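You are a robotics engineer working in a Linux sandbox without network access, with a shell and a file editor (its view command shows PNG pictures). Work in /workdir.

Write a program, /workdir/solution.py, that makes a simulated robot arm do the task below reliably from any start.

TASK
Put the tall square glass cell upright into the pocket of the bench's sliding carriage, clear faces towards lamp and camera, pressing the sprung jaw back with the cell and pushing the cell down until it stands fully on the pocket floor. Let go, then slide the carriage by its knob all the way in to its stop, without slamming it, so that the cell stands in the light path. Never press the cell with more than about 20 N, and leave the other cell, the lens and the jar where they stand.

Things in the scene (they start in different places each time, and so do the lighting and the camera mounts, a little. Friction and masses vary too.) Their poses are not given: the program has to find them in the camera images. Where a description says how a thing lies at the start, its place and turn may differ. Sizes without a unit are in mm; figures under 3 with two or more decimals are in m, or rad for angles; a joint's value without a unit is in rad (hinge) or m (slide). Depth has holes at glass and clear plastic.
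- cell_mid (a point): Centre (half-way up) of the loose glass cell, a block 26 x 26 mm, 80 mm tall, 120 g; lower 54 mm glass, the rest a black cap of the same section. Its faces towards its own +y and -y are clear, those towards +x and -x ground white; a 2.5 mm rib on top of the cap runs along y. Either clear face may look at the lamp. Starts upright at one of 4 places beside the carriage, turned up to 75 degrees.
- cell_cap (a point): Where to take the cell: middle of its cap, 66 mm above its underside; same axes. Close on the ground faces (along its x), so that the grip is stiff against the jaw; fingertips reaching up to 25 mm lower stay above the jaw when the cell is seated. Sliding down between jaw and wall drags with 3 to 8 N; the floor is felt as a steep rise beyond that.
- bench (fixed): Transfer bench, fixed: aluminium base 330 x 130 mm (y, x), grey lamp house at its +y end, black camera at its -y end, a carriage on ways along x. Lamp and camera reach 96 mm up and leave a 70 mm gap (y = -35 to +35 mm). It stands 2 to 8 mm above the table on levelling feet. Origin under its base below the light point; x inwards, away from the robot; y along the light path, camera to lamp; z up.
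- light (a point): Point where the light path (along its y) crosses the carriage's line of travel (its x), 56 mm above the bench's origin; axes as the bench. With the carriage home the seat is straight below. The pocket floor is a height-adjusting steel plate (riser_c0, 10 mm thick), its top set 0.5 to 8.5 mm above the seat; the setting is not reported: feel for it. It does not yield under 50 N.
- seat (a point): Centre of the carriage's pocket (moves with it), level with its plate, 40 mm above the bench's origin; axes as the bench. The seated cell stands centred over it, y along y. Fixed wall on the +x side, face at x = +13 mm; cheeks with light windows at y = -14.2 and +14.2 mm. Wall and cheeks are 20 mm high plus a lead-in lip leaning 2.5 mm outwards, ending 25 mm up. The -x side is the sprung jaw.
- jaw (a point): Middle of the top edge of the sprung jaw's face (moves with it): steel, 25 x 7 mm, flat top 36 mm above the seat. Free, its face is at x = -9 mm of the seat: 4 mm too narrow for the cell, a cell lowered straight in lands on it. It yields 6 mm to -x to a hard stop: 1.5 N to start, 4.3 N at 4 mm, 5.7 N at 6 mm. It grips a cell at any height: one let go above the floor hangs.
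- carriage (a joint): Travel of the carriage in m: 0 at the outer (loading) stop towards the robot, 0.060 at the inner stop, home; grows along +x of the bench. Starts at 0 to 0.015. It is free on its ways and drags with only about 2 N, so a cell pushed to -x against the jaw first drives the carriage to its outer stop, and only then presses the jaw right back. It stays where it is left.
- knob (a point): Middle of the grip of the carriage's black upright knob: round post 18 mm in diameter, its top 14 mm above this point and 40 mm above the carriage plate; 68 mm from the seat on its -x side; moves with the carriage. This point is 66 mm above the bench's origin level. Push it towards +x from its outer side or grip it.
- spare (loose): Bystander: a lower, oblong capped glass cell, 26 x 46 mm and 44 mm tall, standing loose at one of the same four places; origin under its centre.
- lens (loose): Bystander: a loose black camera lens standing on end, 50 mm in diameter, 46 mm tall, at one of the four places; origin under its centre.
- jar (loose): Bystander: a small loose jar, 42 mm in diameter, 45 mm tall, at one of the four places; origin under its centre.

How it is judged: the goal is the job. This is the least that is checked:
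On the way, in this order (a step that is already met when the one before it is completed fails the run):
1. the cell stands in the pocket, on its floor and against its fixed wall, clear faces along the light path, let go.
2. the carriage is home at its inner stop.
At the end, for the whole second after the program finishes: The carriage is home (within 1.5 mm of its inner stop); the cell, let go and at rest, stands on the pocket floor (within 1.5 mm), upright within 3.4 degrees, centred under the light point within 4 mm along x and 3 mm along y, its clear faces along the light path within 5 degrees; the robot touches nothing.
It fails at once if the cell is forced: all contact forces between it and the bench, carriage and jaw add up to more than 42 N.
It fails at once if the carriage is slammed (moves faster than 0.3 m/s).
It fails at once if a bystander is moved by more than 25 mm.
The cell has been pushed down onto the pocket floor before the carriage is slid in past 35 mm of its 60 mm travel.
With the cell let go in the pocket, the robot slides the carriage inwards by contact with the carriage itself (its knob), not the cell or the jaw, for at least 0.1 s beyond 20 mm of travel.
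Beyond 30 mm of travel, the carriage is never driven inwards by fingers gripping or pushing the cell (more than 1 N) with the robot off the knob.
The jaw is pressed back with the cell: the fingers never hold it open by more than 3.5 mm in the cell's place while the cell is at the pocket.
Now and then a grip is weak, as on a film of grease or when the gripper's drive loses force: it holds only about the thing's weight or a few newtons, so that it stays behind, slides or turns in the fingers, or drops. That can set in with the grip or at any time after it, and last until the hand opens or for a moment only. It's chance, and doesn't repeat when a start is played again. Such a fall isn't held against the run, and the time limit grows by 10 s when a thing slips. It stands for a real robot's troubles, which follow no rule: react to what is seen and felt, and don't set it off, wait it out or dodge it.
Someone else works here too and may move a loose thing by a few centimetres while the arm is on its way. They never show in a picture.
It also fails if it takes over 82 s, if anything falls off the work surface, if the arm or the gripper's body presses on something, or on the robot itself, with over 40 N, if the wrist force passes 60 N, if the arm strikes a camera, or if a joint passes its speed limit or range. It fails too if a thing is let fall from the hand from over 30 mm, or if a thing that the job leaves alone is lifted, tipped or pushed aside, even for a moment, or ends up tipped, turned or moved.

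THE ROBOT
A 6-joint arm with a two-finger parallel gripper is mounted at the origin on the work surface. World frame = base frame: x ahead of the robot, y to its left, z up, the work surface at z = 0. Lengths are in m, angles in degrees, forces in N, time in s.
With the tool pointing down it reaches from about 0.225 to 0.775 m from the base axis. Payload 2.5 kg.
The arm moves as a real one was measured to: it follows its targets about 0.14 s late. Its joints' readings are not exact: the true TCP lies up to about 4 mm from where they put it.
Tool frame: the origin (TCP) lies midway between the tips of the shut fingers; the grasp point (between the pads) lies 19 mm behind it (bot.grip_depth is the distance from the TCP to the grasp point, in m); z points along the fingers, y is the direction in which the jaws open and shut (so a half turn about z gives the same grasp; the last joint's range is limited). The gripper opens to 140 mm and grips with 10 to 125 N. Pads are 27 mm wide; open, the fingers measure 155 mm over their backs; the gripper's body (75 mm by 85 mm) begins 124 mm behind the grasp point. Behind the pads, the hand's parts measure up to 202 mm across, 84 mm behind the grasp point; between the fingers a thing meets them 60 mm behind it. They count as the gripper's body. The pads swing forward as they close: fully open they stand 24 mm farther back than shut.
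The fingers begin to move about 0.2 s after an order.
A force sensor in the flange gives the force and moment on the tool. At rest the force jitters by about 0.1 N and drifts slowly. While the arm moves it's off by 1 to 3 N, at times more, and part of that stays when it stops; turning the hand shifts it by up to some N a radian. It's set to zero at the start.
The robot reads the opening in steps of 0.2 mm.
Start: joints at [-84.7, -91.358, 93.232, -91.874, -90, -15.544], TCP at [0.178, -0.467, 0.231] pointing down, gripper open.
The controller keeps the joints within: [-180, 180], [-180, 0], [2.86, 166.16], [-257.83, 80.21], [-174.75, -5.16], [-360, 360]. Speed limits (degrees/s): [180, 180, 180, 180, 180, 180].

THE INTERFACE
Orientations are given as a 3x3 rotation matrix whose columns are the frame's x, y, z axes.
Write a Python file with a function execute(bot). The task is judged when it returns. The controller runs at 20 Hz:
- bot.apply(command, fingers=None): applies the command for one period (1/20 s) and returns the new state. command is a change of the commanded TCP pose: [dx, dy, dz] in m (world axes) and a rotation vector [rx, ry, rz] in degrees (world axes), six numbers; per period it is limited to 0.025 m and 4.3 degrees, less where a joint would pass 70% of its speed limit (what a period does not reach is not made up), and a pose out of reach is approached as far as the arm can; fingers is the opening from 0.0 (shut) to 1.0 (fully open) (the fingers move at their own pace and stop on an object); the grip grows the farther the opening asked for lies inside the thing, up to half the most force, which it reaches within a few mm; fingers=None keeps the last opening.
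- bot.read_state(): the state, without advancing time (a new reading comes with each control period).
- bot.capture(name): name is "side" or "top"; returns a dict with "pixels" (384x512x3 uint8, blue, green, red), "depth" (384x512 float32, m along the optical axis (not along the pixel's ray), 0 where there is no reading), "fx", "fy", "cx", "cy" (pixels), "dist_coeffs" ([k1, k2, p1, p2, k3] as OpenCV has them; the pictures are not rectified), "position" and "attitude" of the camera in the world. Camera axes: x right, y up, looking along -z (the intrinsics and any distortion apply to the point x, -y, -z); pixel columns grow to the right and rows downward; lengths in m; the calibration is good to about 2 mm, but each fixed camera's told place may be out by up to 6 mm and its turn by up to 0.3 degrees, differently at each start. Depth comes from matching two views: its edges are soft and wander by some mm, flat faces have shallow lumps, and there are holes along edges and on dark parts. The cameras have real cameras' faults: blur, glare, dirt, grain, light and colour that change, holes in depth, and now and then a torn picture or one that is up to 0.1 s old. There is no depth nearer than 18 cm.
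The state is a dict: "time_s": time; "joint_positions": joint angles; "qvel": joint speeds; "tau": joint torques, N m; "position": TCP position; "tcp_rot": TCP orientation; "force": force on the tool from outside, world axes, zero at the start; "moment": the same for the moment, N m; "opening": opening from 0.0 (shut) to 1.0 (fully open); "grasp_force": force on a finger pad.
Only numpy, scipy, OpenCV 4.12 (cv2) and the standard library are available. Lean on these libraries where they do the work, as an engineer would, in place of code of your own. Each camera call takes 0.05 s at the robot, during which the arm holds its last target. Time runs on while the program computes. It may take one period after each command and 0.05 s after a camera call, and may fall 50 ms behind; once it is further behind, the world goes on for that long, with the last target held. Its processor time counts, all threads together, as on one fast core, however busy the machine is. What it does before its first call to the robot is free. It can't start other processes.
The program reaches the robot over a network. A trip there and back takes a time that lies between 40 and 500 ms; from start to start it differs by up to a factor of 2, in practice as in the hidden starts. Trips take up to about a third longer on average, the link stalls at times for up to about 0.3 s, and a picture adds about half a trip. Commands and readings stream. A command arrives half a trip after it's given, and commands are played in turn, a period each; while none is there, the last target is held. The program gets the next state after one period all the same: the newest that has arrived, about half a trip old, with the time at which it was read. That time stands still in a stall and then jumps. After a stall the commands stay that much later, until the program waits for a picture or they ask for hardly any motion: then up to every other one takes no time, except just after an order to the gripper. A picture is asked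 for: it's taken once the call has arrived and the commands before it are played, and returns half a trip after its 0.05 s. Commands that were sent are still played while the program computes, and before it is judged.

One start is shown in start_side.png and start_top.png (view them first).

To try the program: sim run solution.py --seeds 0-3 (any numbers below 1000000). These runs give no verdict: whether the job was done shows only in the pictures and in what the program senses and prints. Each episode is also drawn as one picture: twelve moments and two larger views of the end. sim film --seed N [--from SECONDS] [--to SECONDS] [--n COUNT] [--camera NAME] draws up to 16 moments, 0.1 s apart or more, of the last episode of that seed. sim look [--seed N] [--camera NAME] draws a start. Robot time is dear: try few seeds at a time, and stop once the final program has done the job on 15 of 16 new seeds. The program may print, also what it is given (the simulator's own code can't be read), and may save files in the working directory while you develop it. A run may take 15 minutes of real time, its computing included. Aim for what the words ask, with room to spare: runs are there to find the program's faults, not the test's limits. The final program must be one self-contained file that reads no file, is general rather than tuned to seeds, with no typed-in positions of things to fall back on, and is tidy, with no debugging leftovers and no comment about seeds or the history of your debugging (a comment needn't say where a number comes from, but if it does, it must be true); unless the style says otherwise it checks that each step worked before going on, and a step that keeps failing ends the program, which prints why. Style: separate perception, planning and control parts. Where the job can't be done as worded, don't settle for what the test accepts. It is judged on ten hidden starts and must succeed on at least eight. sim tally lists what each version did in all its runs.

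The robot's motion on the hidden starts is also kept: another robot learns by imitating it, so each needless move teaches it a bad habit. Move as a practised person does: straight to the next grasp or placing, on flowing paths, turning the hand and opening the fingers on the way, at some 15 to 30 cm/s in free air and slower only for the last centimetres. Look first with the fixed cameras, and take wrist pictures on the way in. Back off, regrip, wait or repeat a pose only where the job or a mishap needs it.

View /workdir/start_side.png

View /workdir/start_top.png

```bash
cd /workdir; ls -la; sim --help; sim run --help; sim look --help; sim film --help; nproc; python3 -c "import matplotlib; print(matplotlib.__version__)"
```

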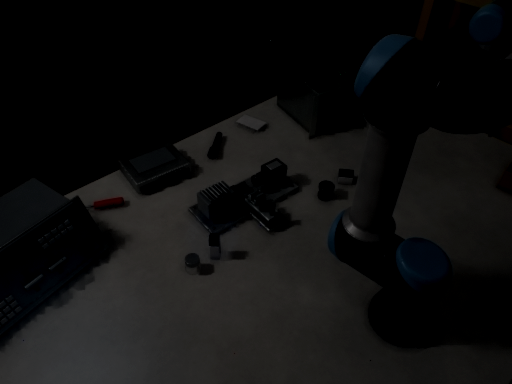

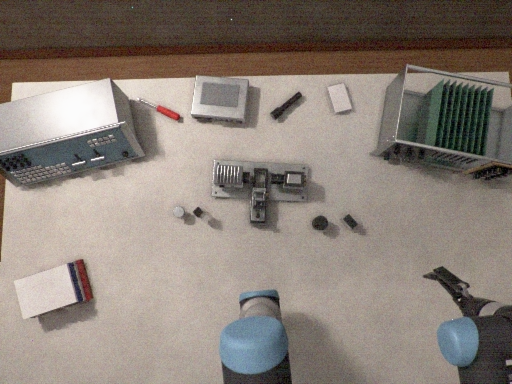

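```text
total 484
drwxr-xr-x  3 agent agent   4096 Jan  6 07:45 .
drwxr-xr-x 23 root  root    4096 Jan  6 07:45 ..
drwxr-xr-x  2 agent agent   4096 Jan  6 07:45 pics
-rw-r--r--  1 agent agent 110858 Jan  1  1970 start_side.png
-rw-r--r--  1 agent agent 365162 Jan  1  1970 start_top.png
usage: sim [-h] {run,look,film,tally} ...

positional arguments:
  {run,look,film,tally}

options:
  -h, --help            show this help message and exit
usage: sim run [-h] [--seeds SEEDS] [--film] program

positional arguments:
  program

options:
  -h, --help     show this help message and exit
  --seeds SEEDS
  --film
usage: sim look [-h] [--seed SEED] [--camera CAMERA]

options:
  -h, --help       show this help message and exit
  --seed SEED
  --camera CAMERA
usage: sim film [-h] [--seed SEED] [--from START] [--to STOP] [--n N]
                [--camera CAMERA]

options:
  -h, --help       show this help message and exit
  --seed SEED
  --from START
  --to STOP
  --n N
  --camera CAMERA
4
Traceback (most recent call last):
  File "<string>", line 1, in <module>
    import matplotlib; print(matplotlib.__version__)
    ^^^^^^^^^^^^^^^^^
ModuleNotFoundError: No module named 'matplotlib'
```

```bash
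cd /workdir; mkdir -p data; cat > grab.py <<'E'
import numpy as np, pickle, time, os
def execute(bot):
    s=bot.read_state(); print(s, bot.grip_depth, [a for a in dir(bot) if not a.startswith('_')])
    out=[]
    for i in range(4):
        for n in ('top','side'):
            c=bot.capture(n); out.append((n,c)); print(n,bot.read_state()['time_s'])
    for n,c in out[:2]: print({k:v for k,v in c.items() if k not in('pixels','depth')})
    k=len(os.listdir('/workdir/data'))
    pickle.dump(out,open('/workdir/data/g%02d.pkl'%k,'wb'))
E
sim run grab.py --seeds 0; ls -la data pics; sim look --seed 1; sim tally
```

```text
seed 0: ran (2.33 s)
  peaks (forces smoothed over 0.04 s; joint_speed as a share of its limit): {'wrist_N': 0.03, 'joint_speed': 0.0}
  printed:
    {'time_s': 0.0, 'joint_positions': array([-84.70058004, -91.35812043,  93.23169242, -91.87378245,
           -90.00021046, -15.54480335]), 'qvel': array([ 0.02580649, -0.02133576, -0.05799657, -0.06074093, -0.0571341 ,
           -0.01529987]), 'tau': array([ 1.57541804e-02, -2.26075742e+01, -2.36933089e+01, -2.64829068e+00,
           -2.86385274e-03,  7.96526442e-03]), 'position': array([ 0.17791775, -0.46728335,  0.23119886]), 'tcp_rot': array([[ 3.55828395e-01, -9.34551311e-01, -3.31824539e-06],
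           [-9.34551311e-01, -3.55828395e-01, -3.99676356e-06],
           [ 2.55445470e-06,  4.52323254e-06, -1.00000000e+00]]), 'force': array([0., 0., 0.]), 'moment': array([-4.12336059e-05, -5.80170008e-04,  3.50950871e-04]), 'grasp_force': 0.0, 'opening': 1.0004499999999998} 0.0188 ['PlanningError', 'apply', 'capture', 'grip_depth', 'read_state']
    top 0.1
    side 0.2333
    top 0.3583
    side 0.4833
    top 0.6167
    side 0.7417
    top 0.8667
    side 1.0
    {'fx': 348.6, 'fy': 347.664, 'cx': 257.3, 'cy': 198.612, 'dist_coeffs': array([-0.05182,  0.05373,  0.00024,  0.00125, -0.01751]), 'position': array([ 0.36276215, -0.00162879,  1.21262994]), 'attitude': array([[-0.00734281,  0.99475449, -0.10202738],
           [-0.99997103, -0.00709973,  0.0027455 ],
           [ 0.00200673,  0.10204458,  0.9947778 ]])}
    {'fx': 428.224, 'fy': 428.224, 'cx': 255.5, 'cy': 191.5, 'dist_coeffs': array([0., 0., 0., 0., 0.]), 'position': array([-0.15093331,  0.61737215,  0.90228787]), 'attitude': array([[-0.69355939,  0.49904571, -0.51954668],
           [-0.72029158, -0.46790033,  0.51210285],
           [ 0.01246667,  0.72939883,  0.68397509]])}
1 run
data:
total 10764
drwxr-xr-x 2 agent agent     4096 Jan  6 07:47 .
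drwxr-xr-x 4 agent agent     4096 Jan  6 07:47 ..
-rw-r--r-- 1 agent agent 11013376 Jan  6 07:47 g00.pkl

pics:
total 8
drwxr-xr-x 2 agent agent 4096 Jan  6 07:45 .
drwxr-xr-x 4 agent agent 4096 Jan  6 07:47 ..
picture: /workdir/pics/look_1.png
version 1, grab.py: 1 runs, on seeds 0; peak wrist force 0 N, highest fall 0 mm, largest shift of a thing to be left alone 0 mm
The program as it stands hasn't run.
```

```bash
cd /workdir; cat > v.py <<'E'
import pickle,cv2,numpy as np,sys
d=pickle.load(open(sys.argv[1],'rb'))
def proj(c,P):
    p=(np.array(P)-c['position'])@c['attitude']; return c['fx']*p[0]/-p[2]+c['cx'], c['fy']*-p[1]/-p[2]+c['cy']
for n in('top','side'):
    cs=[c for m,c in d if m==n]; c=cs[0]
    u,v=map(int,proj(c,[.48,0,.03]))
    sl=np.s_[v-65:v+65,u-120:u+120]
    im=np.mean([c['pixels'] for c in cs],0)[sl]; im=(np.clip(im/np.percentile(im,99.5),0,1)**.6*255).astype('u1')
    D=c['depth']; vv,uu=np.mgrid[:384,:512]
    P=np.stack([(uu-c['cx'])/c['fx']*D,-(vv-c['cy'])/c['fy']*D,-D],-1)@c['attitude'].T+c['position']
    z=cv2.applyColorMap(np.clip((P[...,2]+.01)/.12*255,0,255).astype('u1'),cv2.COLORMAP_JET); z[D==0]=0
    cv2.imwrite(f'pics/v_{n}.png',np.vstack([cv2.resize(im,None,fx=5,fy=5,interpolation=cv2.INTER_CUBIC),cv2.resize(z[sl],None,fx=5,fy=5,interpolation=0)]))
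E
python3 v.py data/g00.pkl
```

View /workdir/pics/v_top.png

View /workdir/pics/v_side.png

View /workdir/pics/look_1.png

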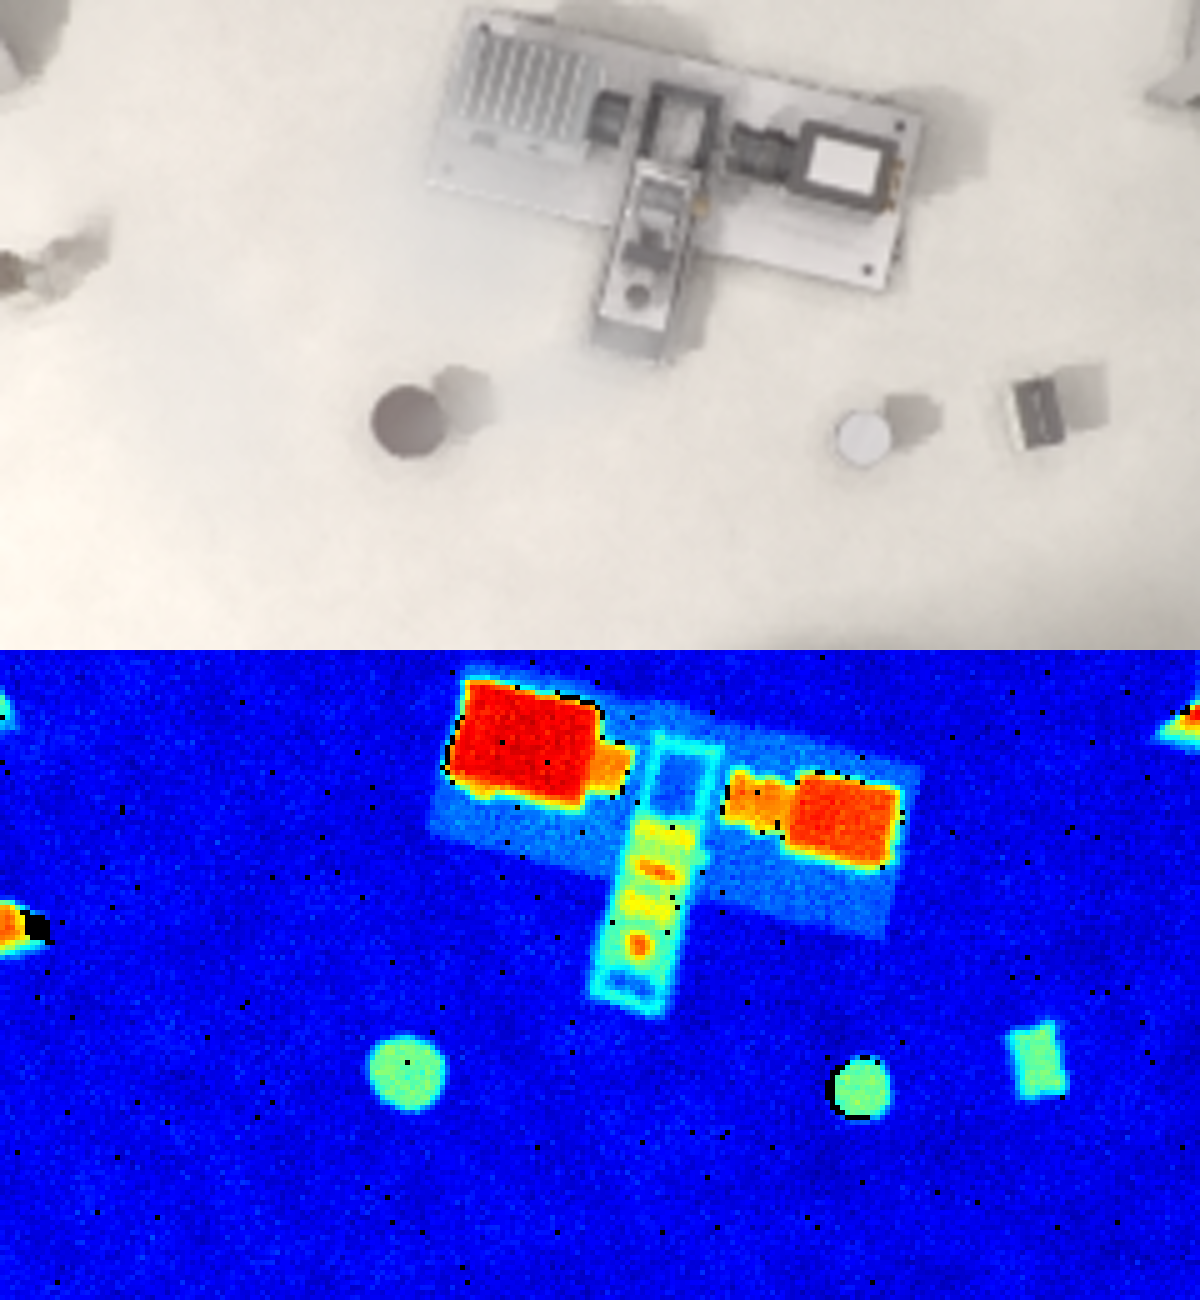

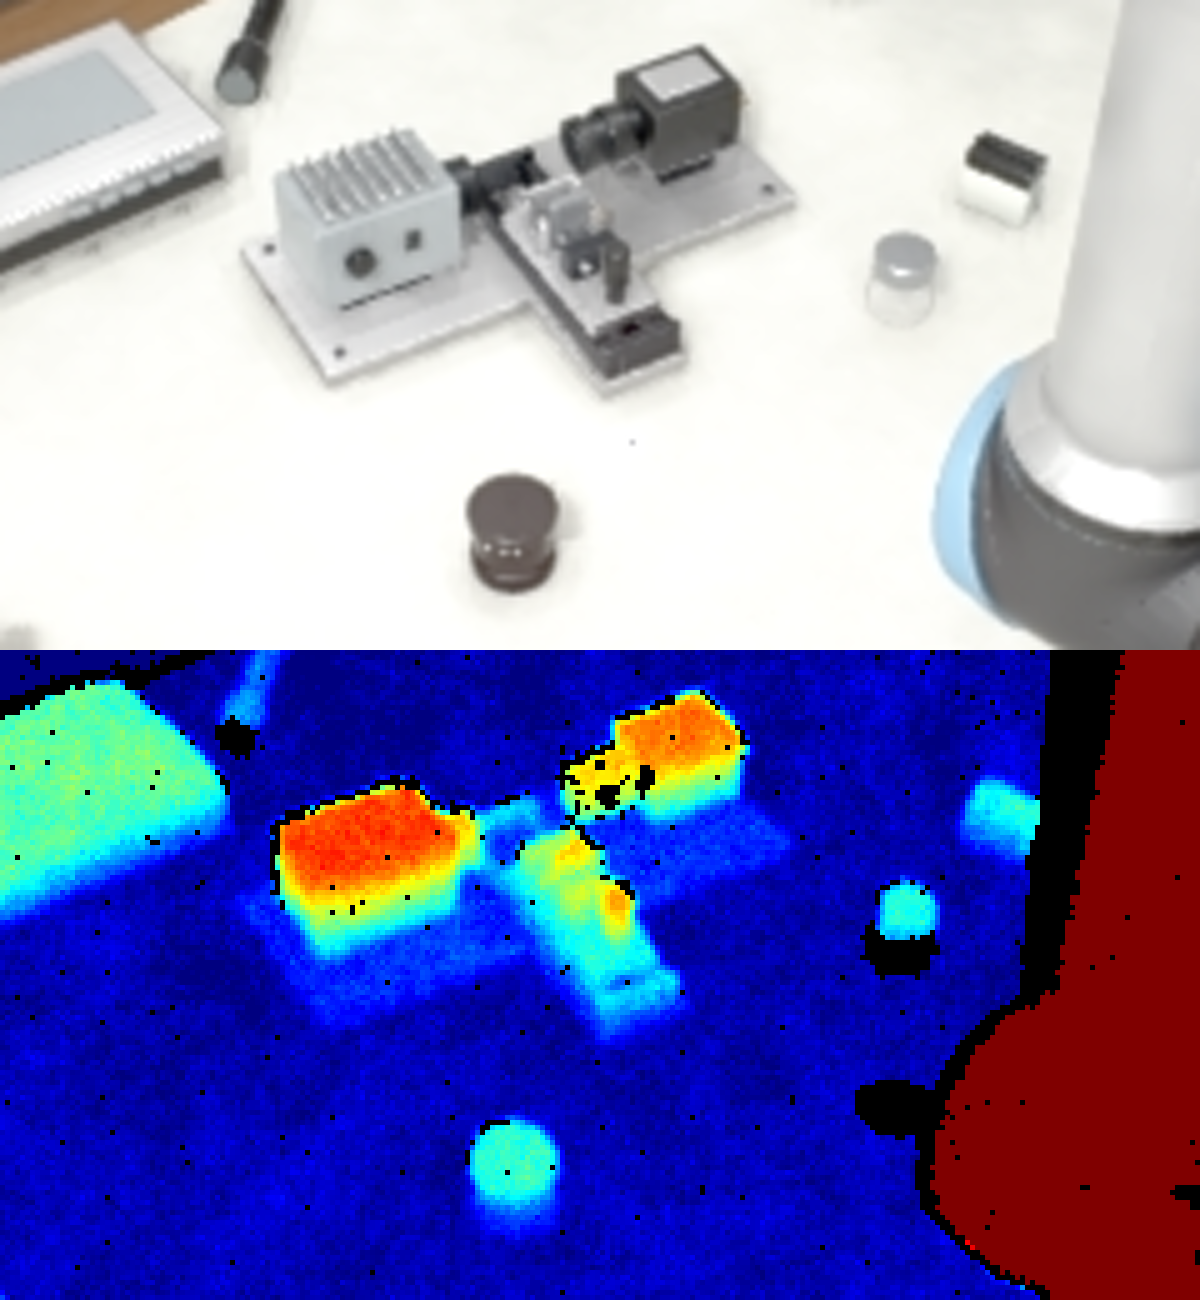

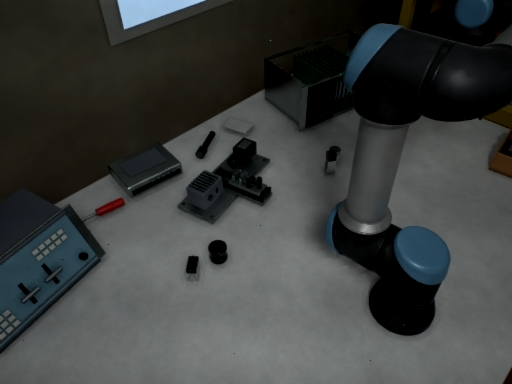

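```bash
cd /workdir; sed -i 's/range(4)/range(2)/; s/; print(s, bot.*//; s/; print(n,bot.*//; s/^    for n,c in out\[:2\].*/    print(bot.read_state()["time_s"],[(n,c["position"].round(3),round(c["fx"])) for n,c in out[:2]])/' grab.py; sed -i "s/k=len(os.listdir('\/workdir\/data'))/k=int(abs(out[0][1]['position'][0])*1e7)%100000/; s/g%02d/h%05d/" grab.py; sim run grab.py --seeds 1-13 | grep -v peaks; ls -tr data
```

```text
seed 1: ran (1.82 s)
  printed:
    0.5 [('top', array([0.344, 0.009, 1.234]), 349), ('side', array([-0.152,  0.632,  0.918]), 428)]
seed 2: ran (1.74 s)
  printed:
    0.425 [('top', array([0.356, 0.025, 1.241]), 349), ('side', array([-0.155,  0.635,  0.94 ]), 428)]
seed 3: ran (1.82 s)
  printed:
    0.4917 [('top', array([0.37 , 0.009, 1.24 ]), 349), ('side', array([-0.171,  0.641,  0.903]), 428)]
seed 4: ran (1.87 s)
  printed:
    0.5417 [('top', array([ 0.347, -0.004,  1.235]), 349), ('side', array([-0.136,  0.604,  0.932]), 428)]
seed 5: ran (1.74 s)
  printed:
    0.425 [('top', array([0.356, 0.02 , 1.224]), 349), ('side', array([-0.169,  0.629,  0.922]), 428)]
seed 6: ran (1.74 s)
  printed:
    0.425 [('top', array([ 0.383, -0.006,  1.226]), 349), ('side', array([-0.151,  0.619,  0.916]), 428)]
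seed 7: ran (1.83 s)
  printed:
    0.5083 [('top', array([ 0.343, -0.   ,  1.217]), 349), ('side', array([-0.169,  0.614,  0.922]), 428)]
seed 8: ran (1.74 s)
  printed:
    0.425 [('top', array([0.376, 0.017, 1.231]), 349), ('side', array([-0.137,  0.62 ,  0.942]), 428)]
seed 9: ran (1.74 s)
  printed:
    0.425 [('top', array([0.356, 0.008, 1.238]), 349), ('side', array([-0.138,  0.634,  0.925]), 428)]
seed 10: ran (1.84 s)
  printed:
    0.5167 [('top', array([3.820e-01, 1.000e-03, 1.243e+00]), 349), ('side', array([-0.136,  0.638,  0.94 ]), 428)]
seed 11: ran (1.74 s)
  printed:
    0.425 [('top', array([3.520e-01, 1.000e-03, 1.244e+00]), 349), ('side', array([-0.144,  0.615,  0.945]), 428)]
seed 12: ran (1.87 s)
  printed:
    0.5417 [('top', array([0.364, 0.017, 1.226]), 349), ('side', array([-0.168,  0.635,  0.936]), 428)]
seed 13: ran (1.78 s)
  printed:
    0.4583 [('top', array([0.38 , 0.006, 1.24 ]), 349), ('side', array([-0.163,  0.623,  0.933]), 428)]
13 run
g00.pkl
h43672.pkl
h56340.pkl
h69153.pkl
h97152.pkl
h61368.pkl
h34625.pkl
h30111.pkl
h56834.pkl
h56220.pkl
h22177.pkl
h21348.pkl
h37355.pkl
h03128.pkl
```

```bash
cd /workdir/data; i=0; for f in $(ls -tr); do mv $f s$(printf %02d $i).pkl; i=$((i+1)); done; cd ..; cat > common.py <<'E'
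import pickle,cv2,numpy as np
def K(c): return np.array([[c['fx'],0,c['cx']],[0,c['fy'],c['cy']],[0,0,1.]])
def proj(c,P):
    p=(np.atleast_2d(P)-c['position'])@c['attitude']*[1,-1,-1]
    return cv2.projectPoints(p,np.zeros(3),np.zeros(3),K(c),np.array(c['dist_coeffs'],float))[0][:,0]
def cloud(c):
    vv,uu=np.mgrid[:384,:512]
    n=cv2.undistortPoints(np.stack([uu,vv],-1).reshape(-1,1,2).astype(float),K(c),np.array(c['dist_coeffs'],float)).reshape(384,512,2)
    D=c['depth']
    return np.stack([n[...,0]*D,-n[...,1]*D,-D],-1)@c['attitude'].T+c['position']
def load(i): return pickle.load(open('data/s%02d.pkl'%i,'rb'))
def zc(z,D=None):
    o=cv2.applyColorMap(np.clip((z+.01)/.13*255,0,255).astype('u1'),cv2.COLORMAP_JET)
    if D is not None:o[D==0]=0
    return o
def br(im): return (np.clip(im/np.percentile(im,99.5),0,1)**.6*255).astype('u1')
E
cat > v2.py <<'E'
from common import *
rows=[]
for i in range(14):
    d=load(i); c=d[0][1]; P=cloud(c)
    u,v=proj(c,[.48,0,0])[0].astype(int); sl=np.s_[v-65:v+65,u-140:u+140]
    rows.append(np.hstack([br(c['pixels'][sl]),zc(P[...,2],c['depth'])[sl]]))
cv2.imwrite('pics/a.png',cv2.resize(np.hstack([np.vstack(rows[:7]),np.vstack(rows[7:])]),None,fx=1.6,fy=1.6))
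E
python3 v2.py
```

View /workdir/pics/a.png

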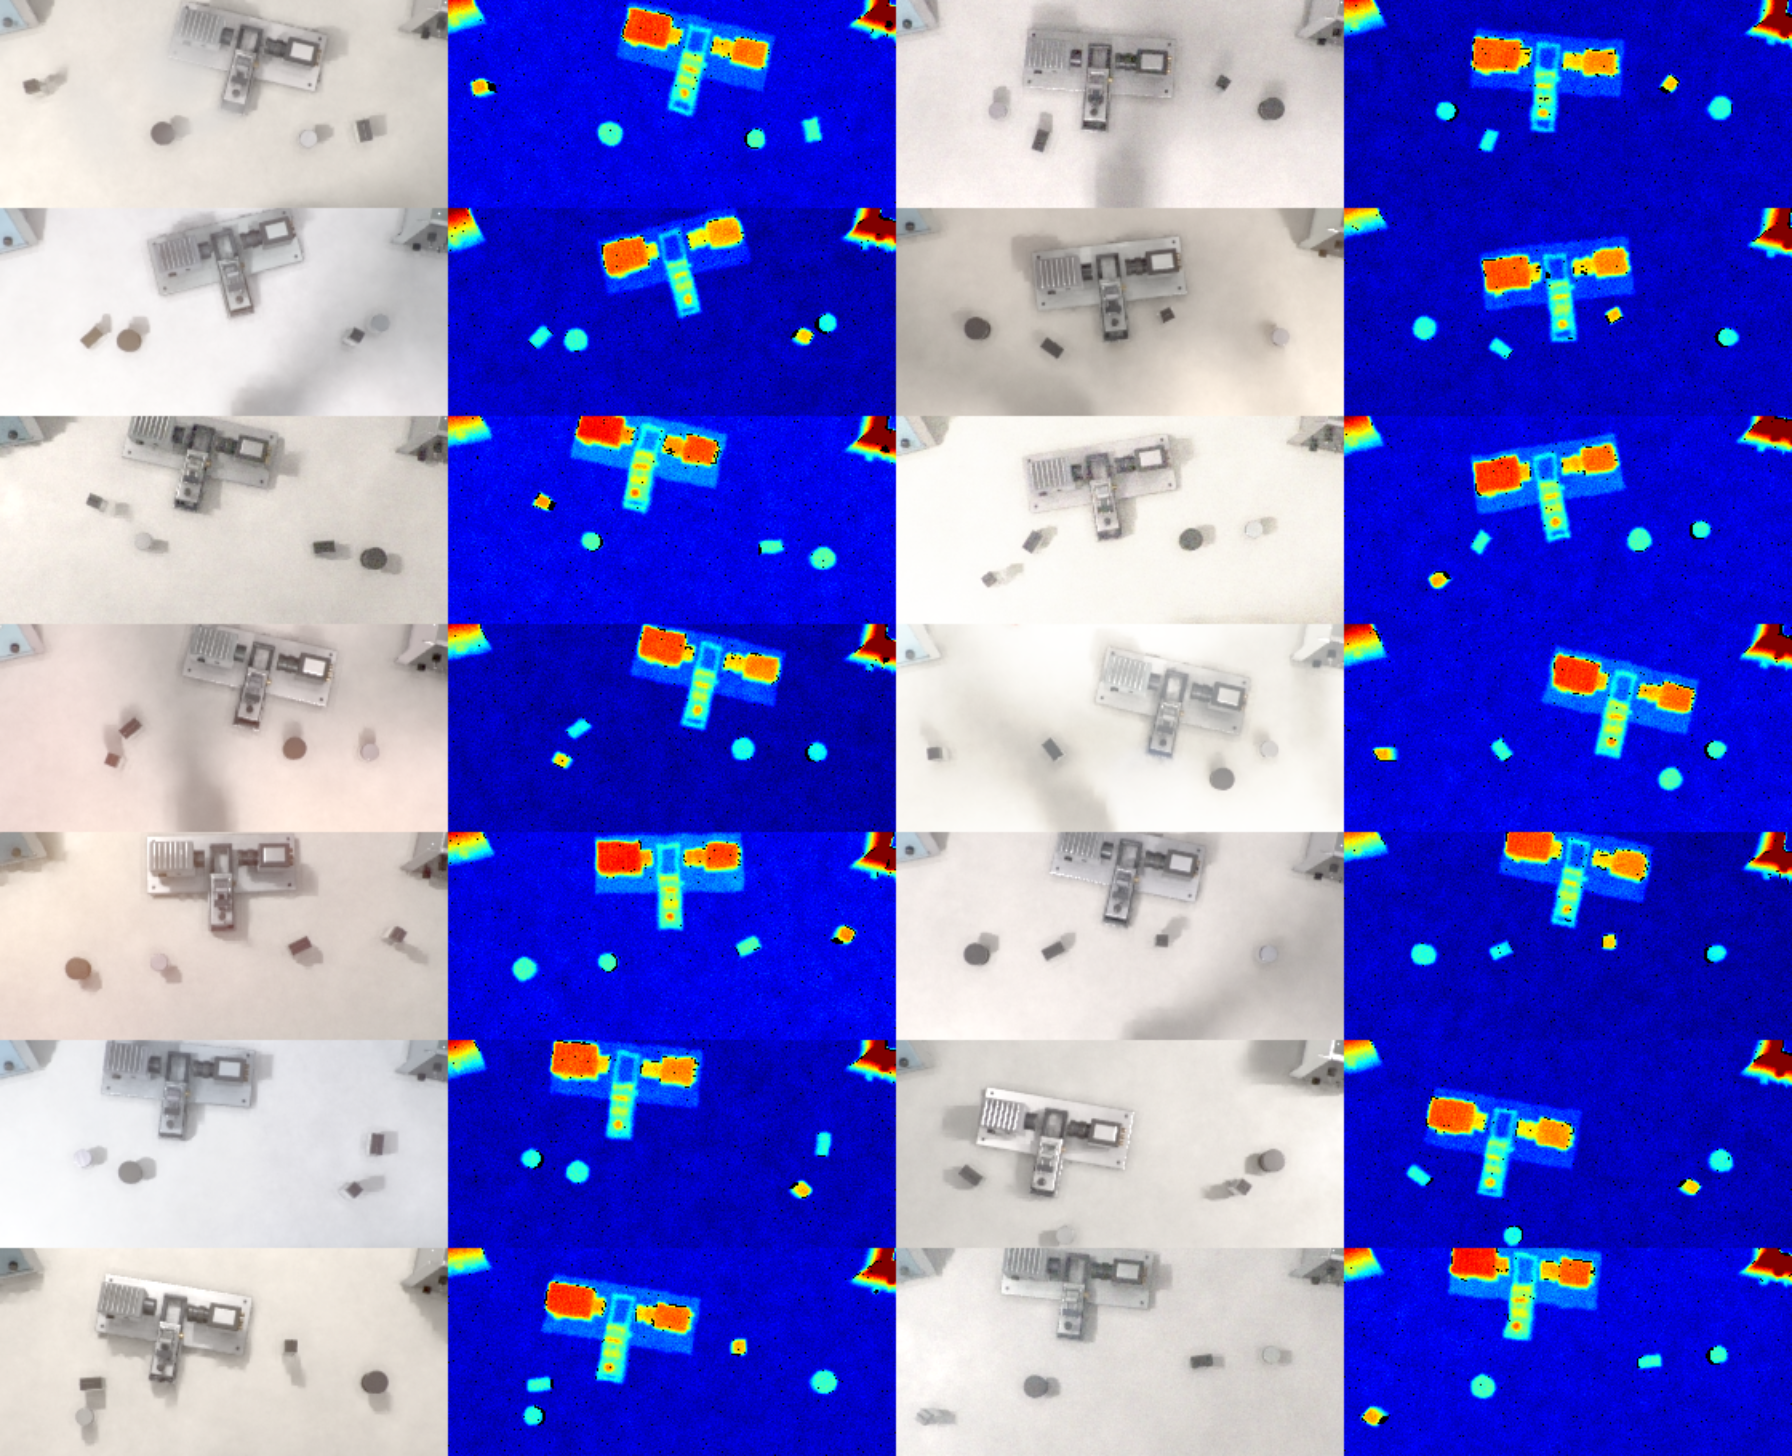

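```bash
cd /workdir; cat >> common.py <<'E'
def level(c):
    P=cloud(c); m=(c['depth']>0)&(abs(P[...,2])<.025)&(P[...,0]>.2)&(P[...,0]<.68)&(abs(P[...,1])<.45)
    q=P[m]; A=np.c_[q[:,:2]-[.45,0],np.ones(len(q))]; w=abs(q[:,2]-np.median(q[:,2]))<.008
    for t in(.006,.004,.004):
        k=np.linalg.lstsq(A[w],q[w,2],rcond=None)[0]; r=q[:,2]-A@k; w=abs(r)<t
    P[...,2]-=(P[...,:2]-[.45,0])@k[:2]+k[2]
    return P,k,r[w].std()
def findcell(c):
    P,k,s=level(c); m=(c['depth']>0)&(P[...,2]>.02)&(P[...,0]>.2)&(P[...,0]<.7)&(abs(P[...,1])<.5)
    n,l=cv2.connectedComponents(m.astype('u1'))
    for j in range(1,n):
        q=P[l==j]; t=q[q[:,2]>.068]
        if 25<len(t)<120 and len(q)<250 and q[:,2].max()<.095: return t.mean(0)
E
cat > v3.py <<'E'
from common import *
rows=[]
for i in range(14):
    d=load(i); p=findcell(d[0][1]); print(i,p.round(4),[ (np.round(level(c)[1]*1e3,1),round(level(c)[2]*1e3,1)) for n,c in d[:2]])
    r=[]
    for n,c in d[:2]:
        P=level(c)[0]
        u,v=proj(c,[p[0],p[1],.045])[0].astype(int); sl=np.s_[v-20:v+20,u-16:u+16]
        r+= [br(c['pixels'][sl]),zc(P[...,2],c['depth'])[sl]]
    rows.append(np.hstack(r))
cv2.imwrite('pics/a.png',cv2.resize(np.hstack([np.vstack(rows[:7]),np.vstack(rows[7:])]),None,fx=6,fy=6,interpolation=0))
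E
python3 v3.py
```

View /workdir/pics/a.png

```text
0 [0.5146 0.4003 0.0765] [(array([-0.5,  1.7,  3.1]), np.float64(1.9)), (array([-3.3,  1.5, -4.3]), np.float64(1.9))]
1 [ 0.4204 -0.2712  0.078 ] [(array([-1.8,  4. , -2.3]), np.float64(2.0)), (array([-1.5, -1.6, -3.6]), np.float64(1.9))]
2 [0.5116 0.2769 0.0775] [(array([2.7, 0.8, 4.1]), np.float64(2.0)), (array([3.1, 1. , 1.9]), np.float64(2.0))]
3 [0.4051 0.2337 0.0775] [(array([-0.1,  2.1, -4. ]), np.float64(2.0)), (array([-2.7,  2.1, -6.1]), np.float64(1.9))]
4 [ 0.4882 -0.3588  0.0791] [(array([-0.5, -3.1,  3.5]), np.float64(2.0)), (array([ 2.4, -4.7,  0.6]), np.float64(1.9))]
5 [ 0.3752 -0.2629  0.0783] [(array([-1. ,  0.4, -2.1]), np.float64(2.0)), (array([ 0.7,  2.4, -0.8]), np.float64(2.0))]
6 [ 0.488  -0.1362  0.0778] [(array([ 4.2, -0.3, -0.1]), np.float64(2.0)), (array([ 0.4, -0.7,  1.5]), np.float64(1.9))]
7 [ 0.5241 -0.2093  0.0777] [(array([ 0.2, -1.9, -2.6]), np.float64(2.0)), (array([ 4.9, -1.3,  5.3]), np.float64(1.9))]
8 [ 0.4726 -0.0902  0.0782] [(array([ 1.3, -1.2, -1.9]), np.float64(2.0)), (array([-1.1, -3.2,  3.2]), np.float64(2.0))]
9 [0.3574 0.2741 0.077 ] [(array([ 0.6, -0.2,  1.4]), np.float64(2.0)), (array([ -1.8,   3.8, -12.1]), np.float64(2.0))]
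10 [0.4219 0.3941 0.0764] [(array([-2.4, -1. ,  2.2]), np.float64(2.0)), (array([0.6, 1.2, 1.4]), np.float64(2.0))]
11 [ 0.4656 -0.0822  0.079 ] [(array([-0.2,  4. , -3.5]), np.float64(2.0)), (array([-0.8,  3.2, -3.2]), np.float64(2.0))]
12 [ 0.3875 -0.2527  0.0775] [(array([ 1.6,  2.2, -2.1]), np.float64(2.0)), (array([-0.5, -1.2,  5.9]), np.float64(2.0))]
13 [0.3442 0.4131 0.0775] [(array([6.9, 2.5, 1.8]), np.float64(2.0)), (array([-4.4,  0.5, -4.3]), np.float64(1.9))]
```

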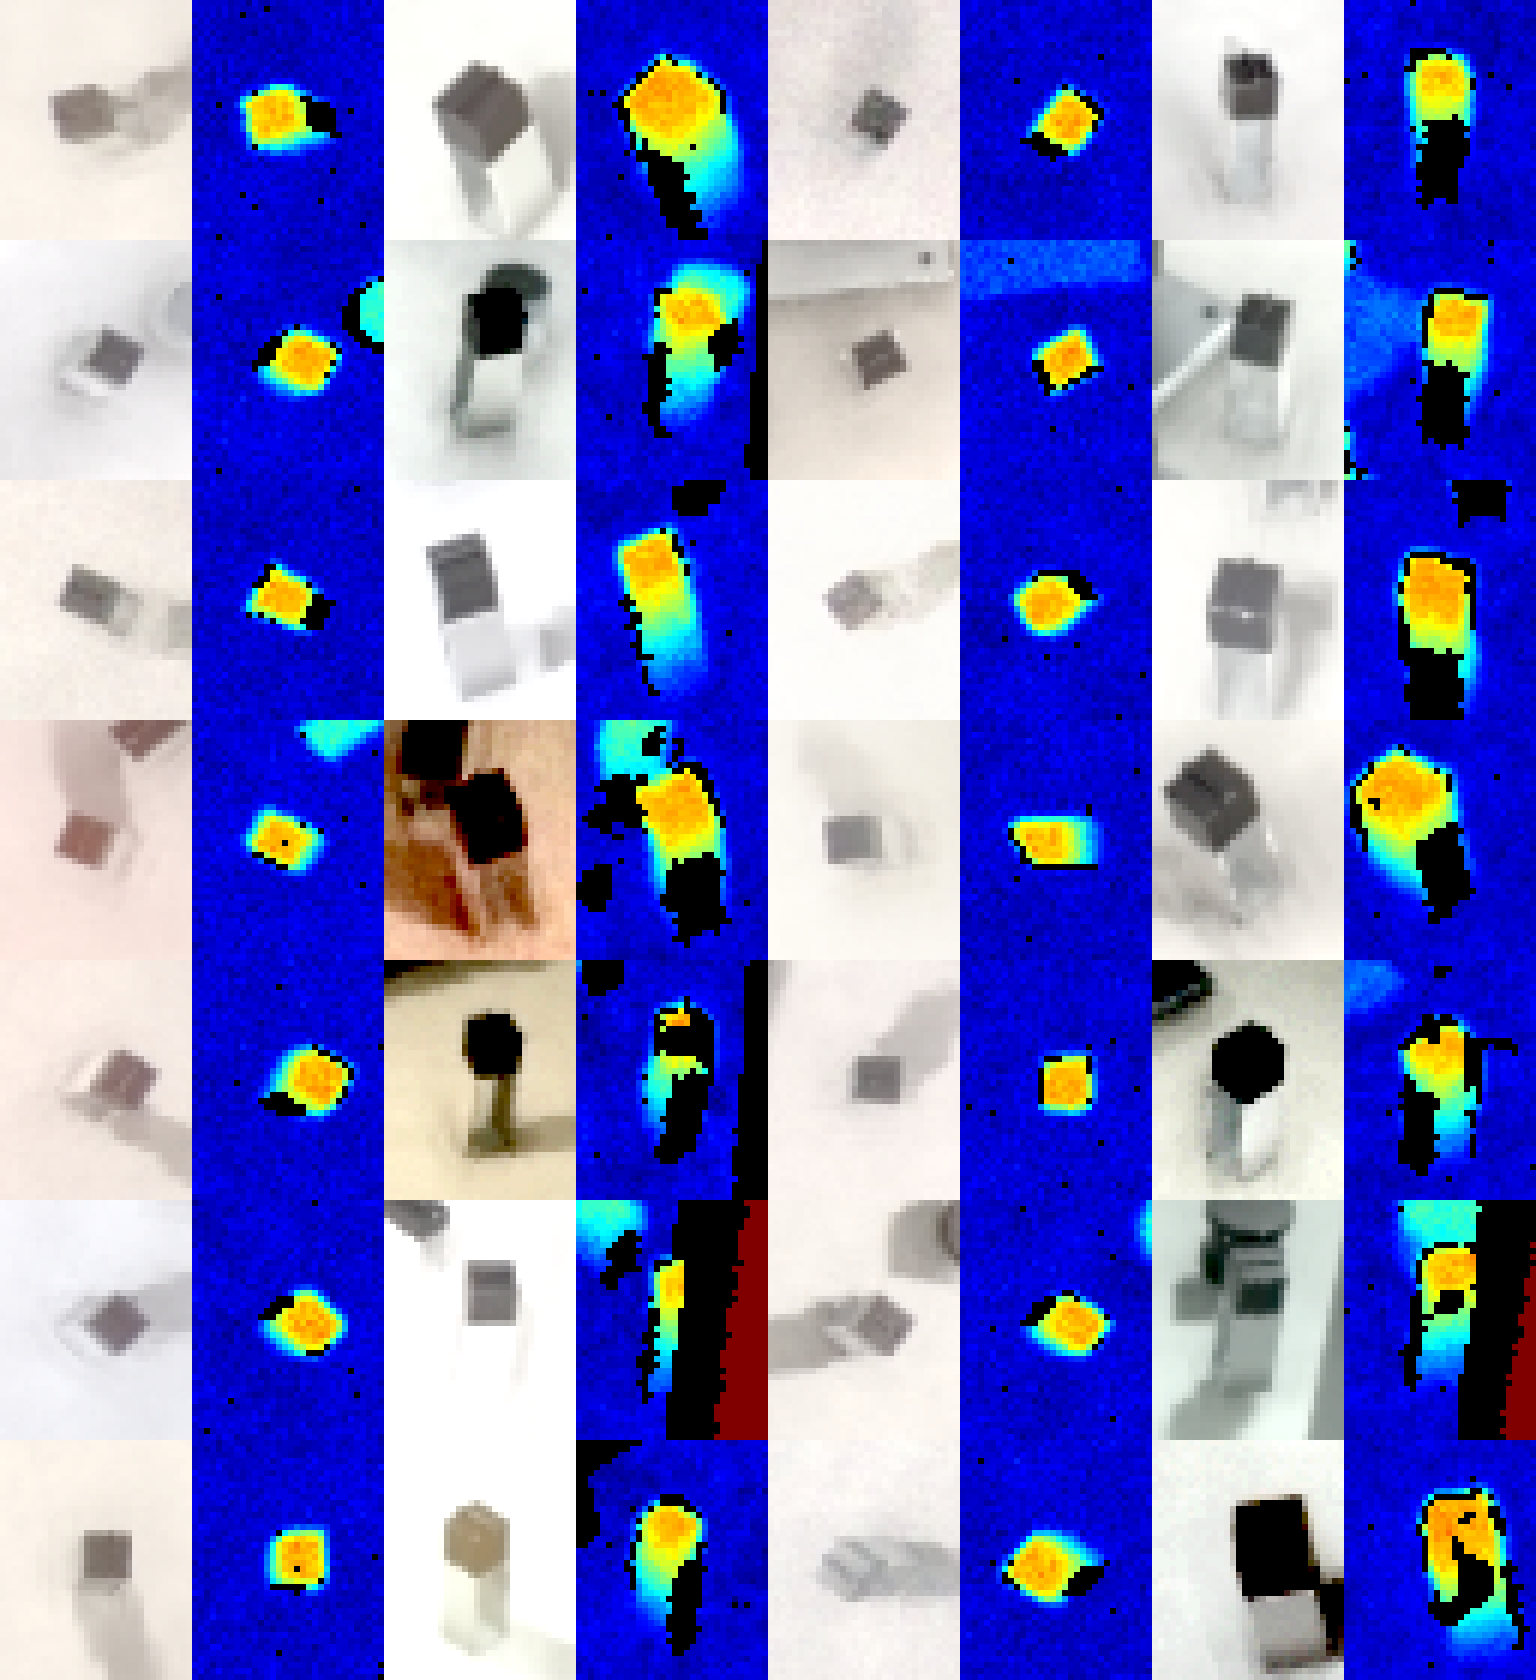

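```bash
cd /workdir; cat > v4.py <<'E'
from common import *
from scipy.optimize import least_squares
from scipy.ndimage import map_coordinates,gaussian_filter
def R2(a): return np.array([[np.cos(a),-np.sin(a)],[np.sin(a),np.cos(a)]])
pts=[];poses=[]
for i in range(14):
    d=load(i); c=d[0][1]; P=level(c)[0]
    m=(c['depth']>0)&(P[...,2]>.008)&(P[...,0]>.2)&(P[...,0]<.72)&(abs(P[...,1])<.33)
    n,l,st,_=cv2.connectedComponentsWithStats(cv2.morphologyEx(m.astype('u1'),cv2.MORPH_OPEN,np.ones((2,2)))); j=1+st[1:,4].argmax()
    q=P[(l==j)&m]; t=q[q[:,2]>.07]; mu=t[:,:2].mean(0); w,V=np.linalg.eigh(np.cov(t[:,:2].T)); y=V[:,1]*np.sign(V[1,1])
    a=np.arctan2(-y[0],y[1]); poses.append([*(mu-y*.015),a])
    Q=[];
    for n,c in d:
        if n=='top':
            P=level(c)[0]; mm=(c['depth']>0)&(np.linalg.norm(P[...,:2]-mu,axis=-1)<.24); g=c['pixels'].mean(-1); Q.append(np.c_[P[mm],g[mm]/np.median(g[mm])])
    pts.append(np.vstack(Q))
poses=np.array(poses)
def loc(q,p): return (q[:,:2]-p[:2])@R2(p[2])*1e3+200
def mk(ids,col=2,s=.8):
    N=np.zeros((400,400));S=N.copy()
    for i in ids:
        u=loc(pts[i],poses[i]).round().astype(int); k=(u>=0).all(1)&(u<400).all(1)
        np.add.at(N,tuple(u[k].T),1);np.add.at(S,tuple(u[k].T),pts[i][k,col])
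    return gaussian_filter(S,s)/(gaussian_filter(N,s)+1e-9)
for it in range(5):
    H=mk(range(14),s=1.5)
    for i in range(14):
        u=loc(pts[i],poses[i])-200; k=(abs(u[:,0]+35)<125)&(abs(u[:,1])<180)&((u[:,0]>-80)|(abs(u[:,1])<45)); q=pts[i][k]
        poses[i]=least_squares(lambda p:map_coordinates(H,loc(q,p).T,order=1)-q[:,2],poses[i],loss='soft_l1',f_scale=.004,x_scale=[1,1,10],diff_step=None).x
print(poses.round(4))
H=mk(range(14));G=mk(range(14),3)
np.save('poses.npy',poses);np.save('H.npy',H)
im=np.vstack([zc(H)[::-1,::-1][110:370],cv2.cvtColor(br(G),8)[::-1,::-1][110:370]]);im=cv2.resize(im,None,fx=3.5,fy=3.5)
cv2.imwrite('pics/a.png',im)
np.set_printoptions(linewidth=250)
print('x',np.arange(-160,80,4));print((H[40:280:4,198:203].mean(1)*1e3).round().astype(int))
E
python3 v4.py
```

View /workdir/pics/a.png

```text
[[ 0.6044 -0.0429 -0.2422]
 [ 0.6159 -0.0007  0.2273]
 [ 0.6444  0.0629 -0.2075]
 [ 0.6251 -0.0704 -0.2129]
 [ 0.6378  0.0173  0.0421]
 [ 0.6371  0.1062 -0.1132]
 [ 0.554   0.1193 -0.1356]
 [ 0.5676  0.054  -0.0587]
 [ 0.5615  0.0335  0.1427]
 [ 0.5816  0.0477  0.1412]
 [ 0.5574 -0.1122 -0.2352]
 [ 0.6468 -0.0058 -0.1789]
 [ 0.5092  0.1498 -0.1718]
 [ 0.6522  0.1005 -0.1201]]
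x [-160 -156 -152 -148 -144 -140 -136 -132 -128 -124 -120 -116 -112 -108 -104 -100  -96  -92  -88  -84  -80  -76  -72  -68  -64  -60  -56  -52  -48  -44  -40  -36  -32  -28  -24  -20  -16  -12   -8   -4    0    4    8   12   16   20   24   28   32
   36   40   44   48   52   56   60   64   68   72   76]
[ 0  0  1  4 22 37 34 28 36 52 67 71 75 74 66 54 52 54 59 62 61 57 53 54 59 65 68 66 56 52 53 54 58 58 52 46 35 26 20 18 17 16 16 17 16 16 16 16 18 25 36 35 27 22 17 17 16 15 10  4]
```

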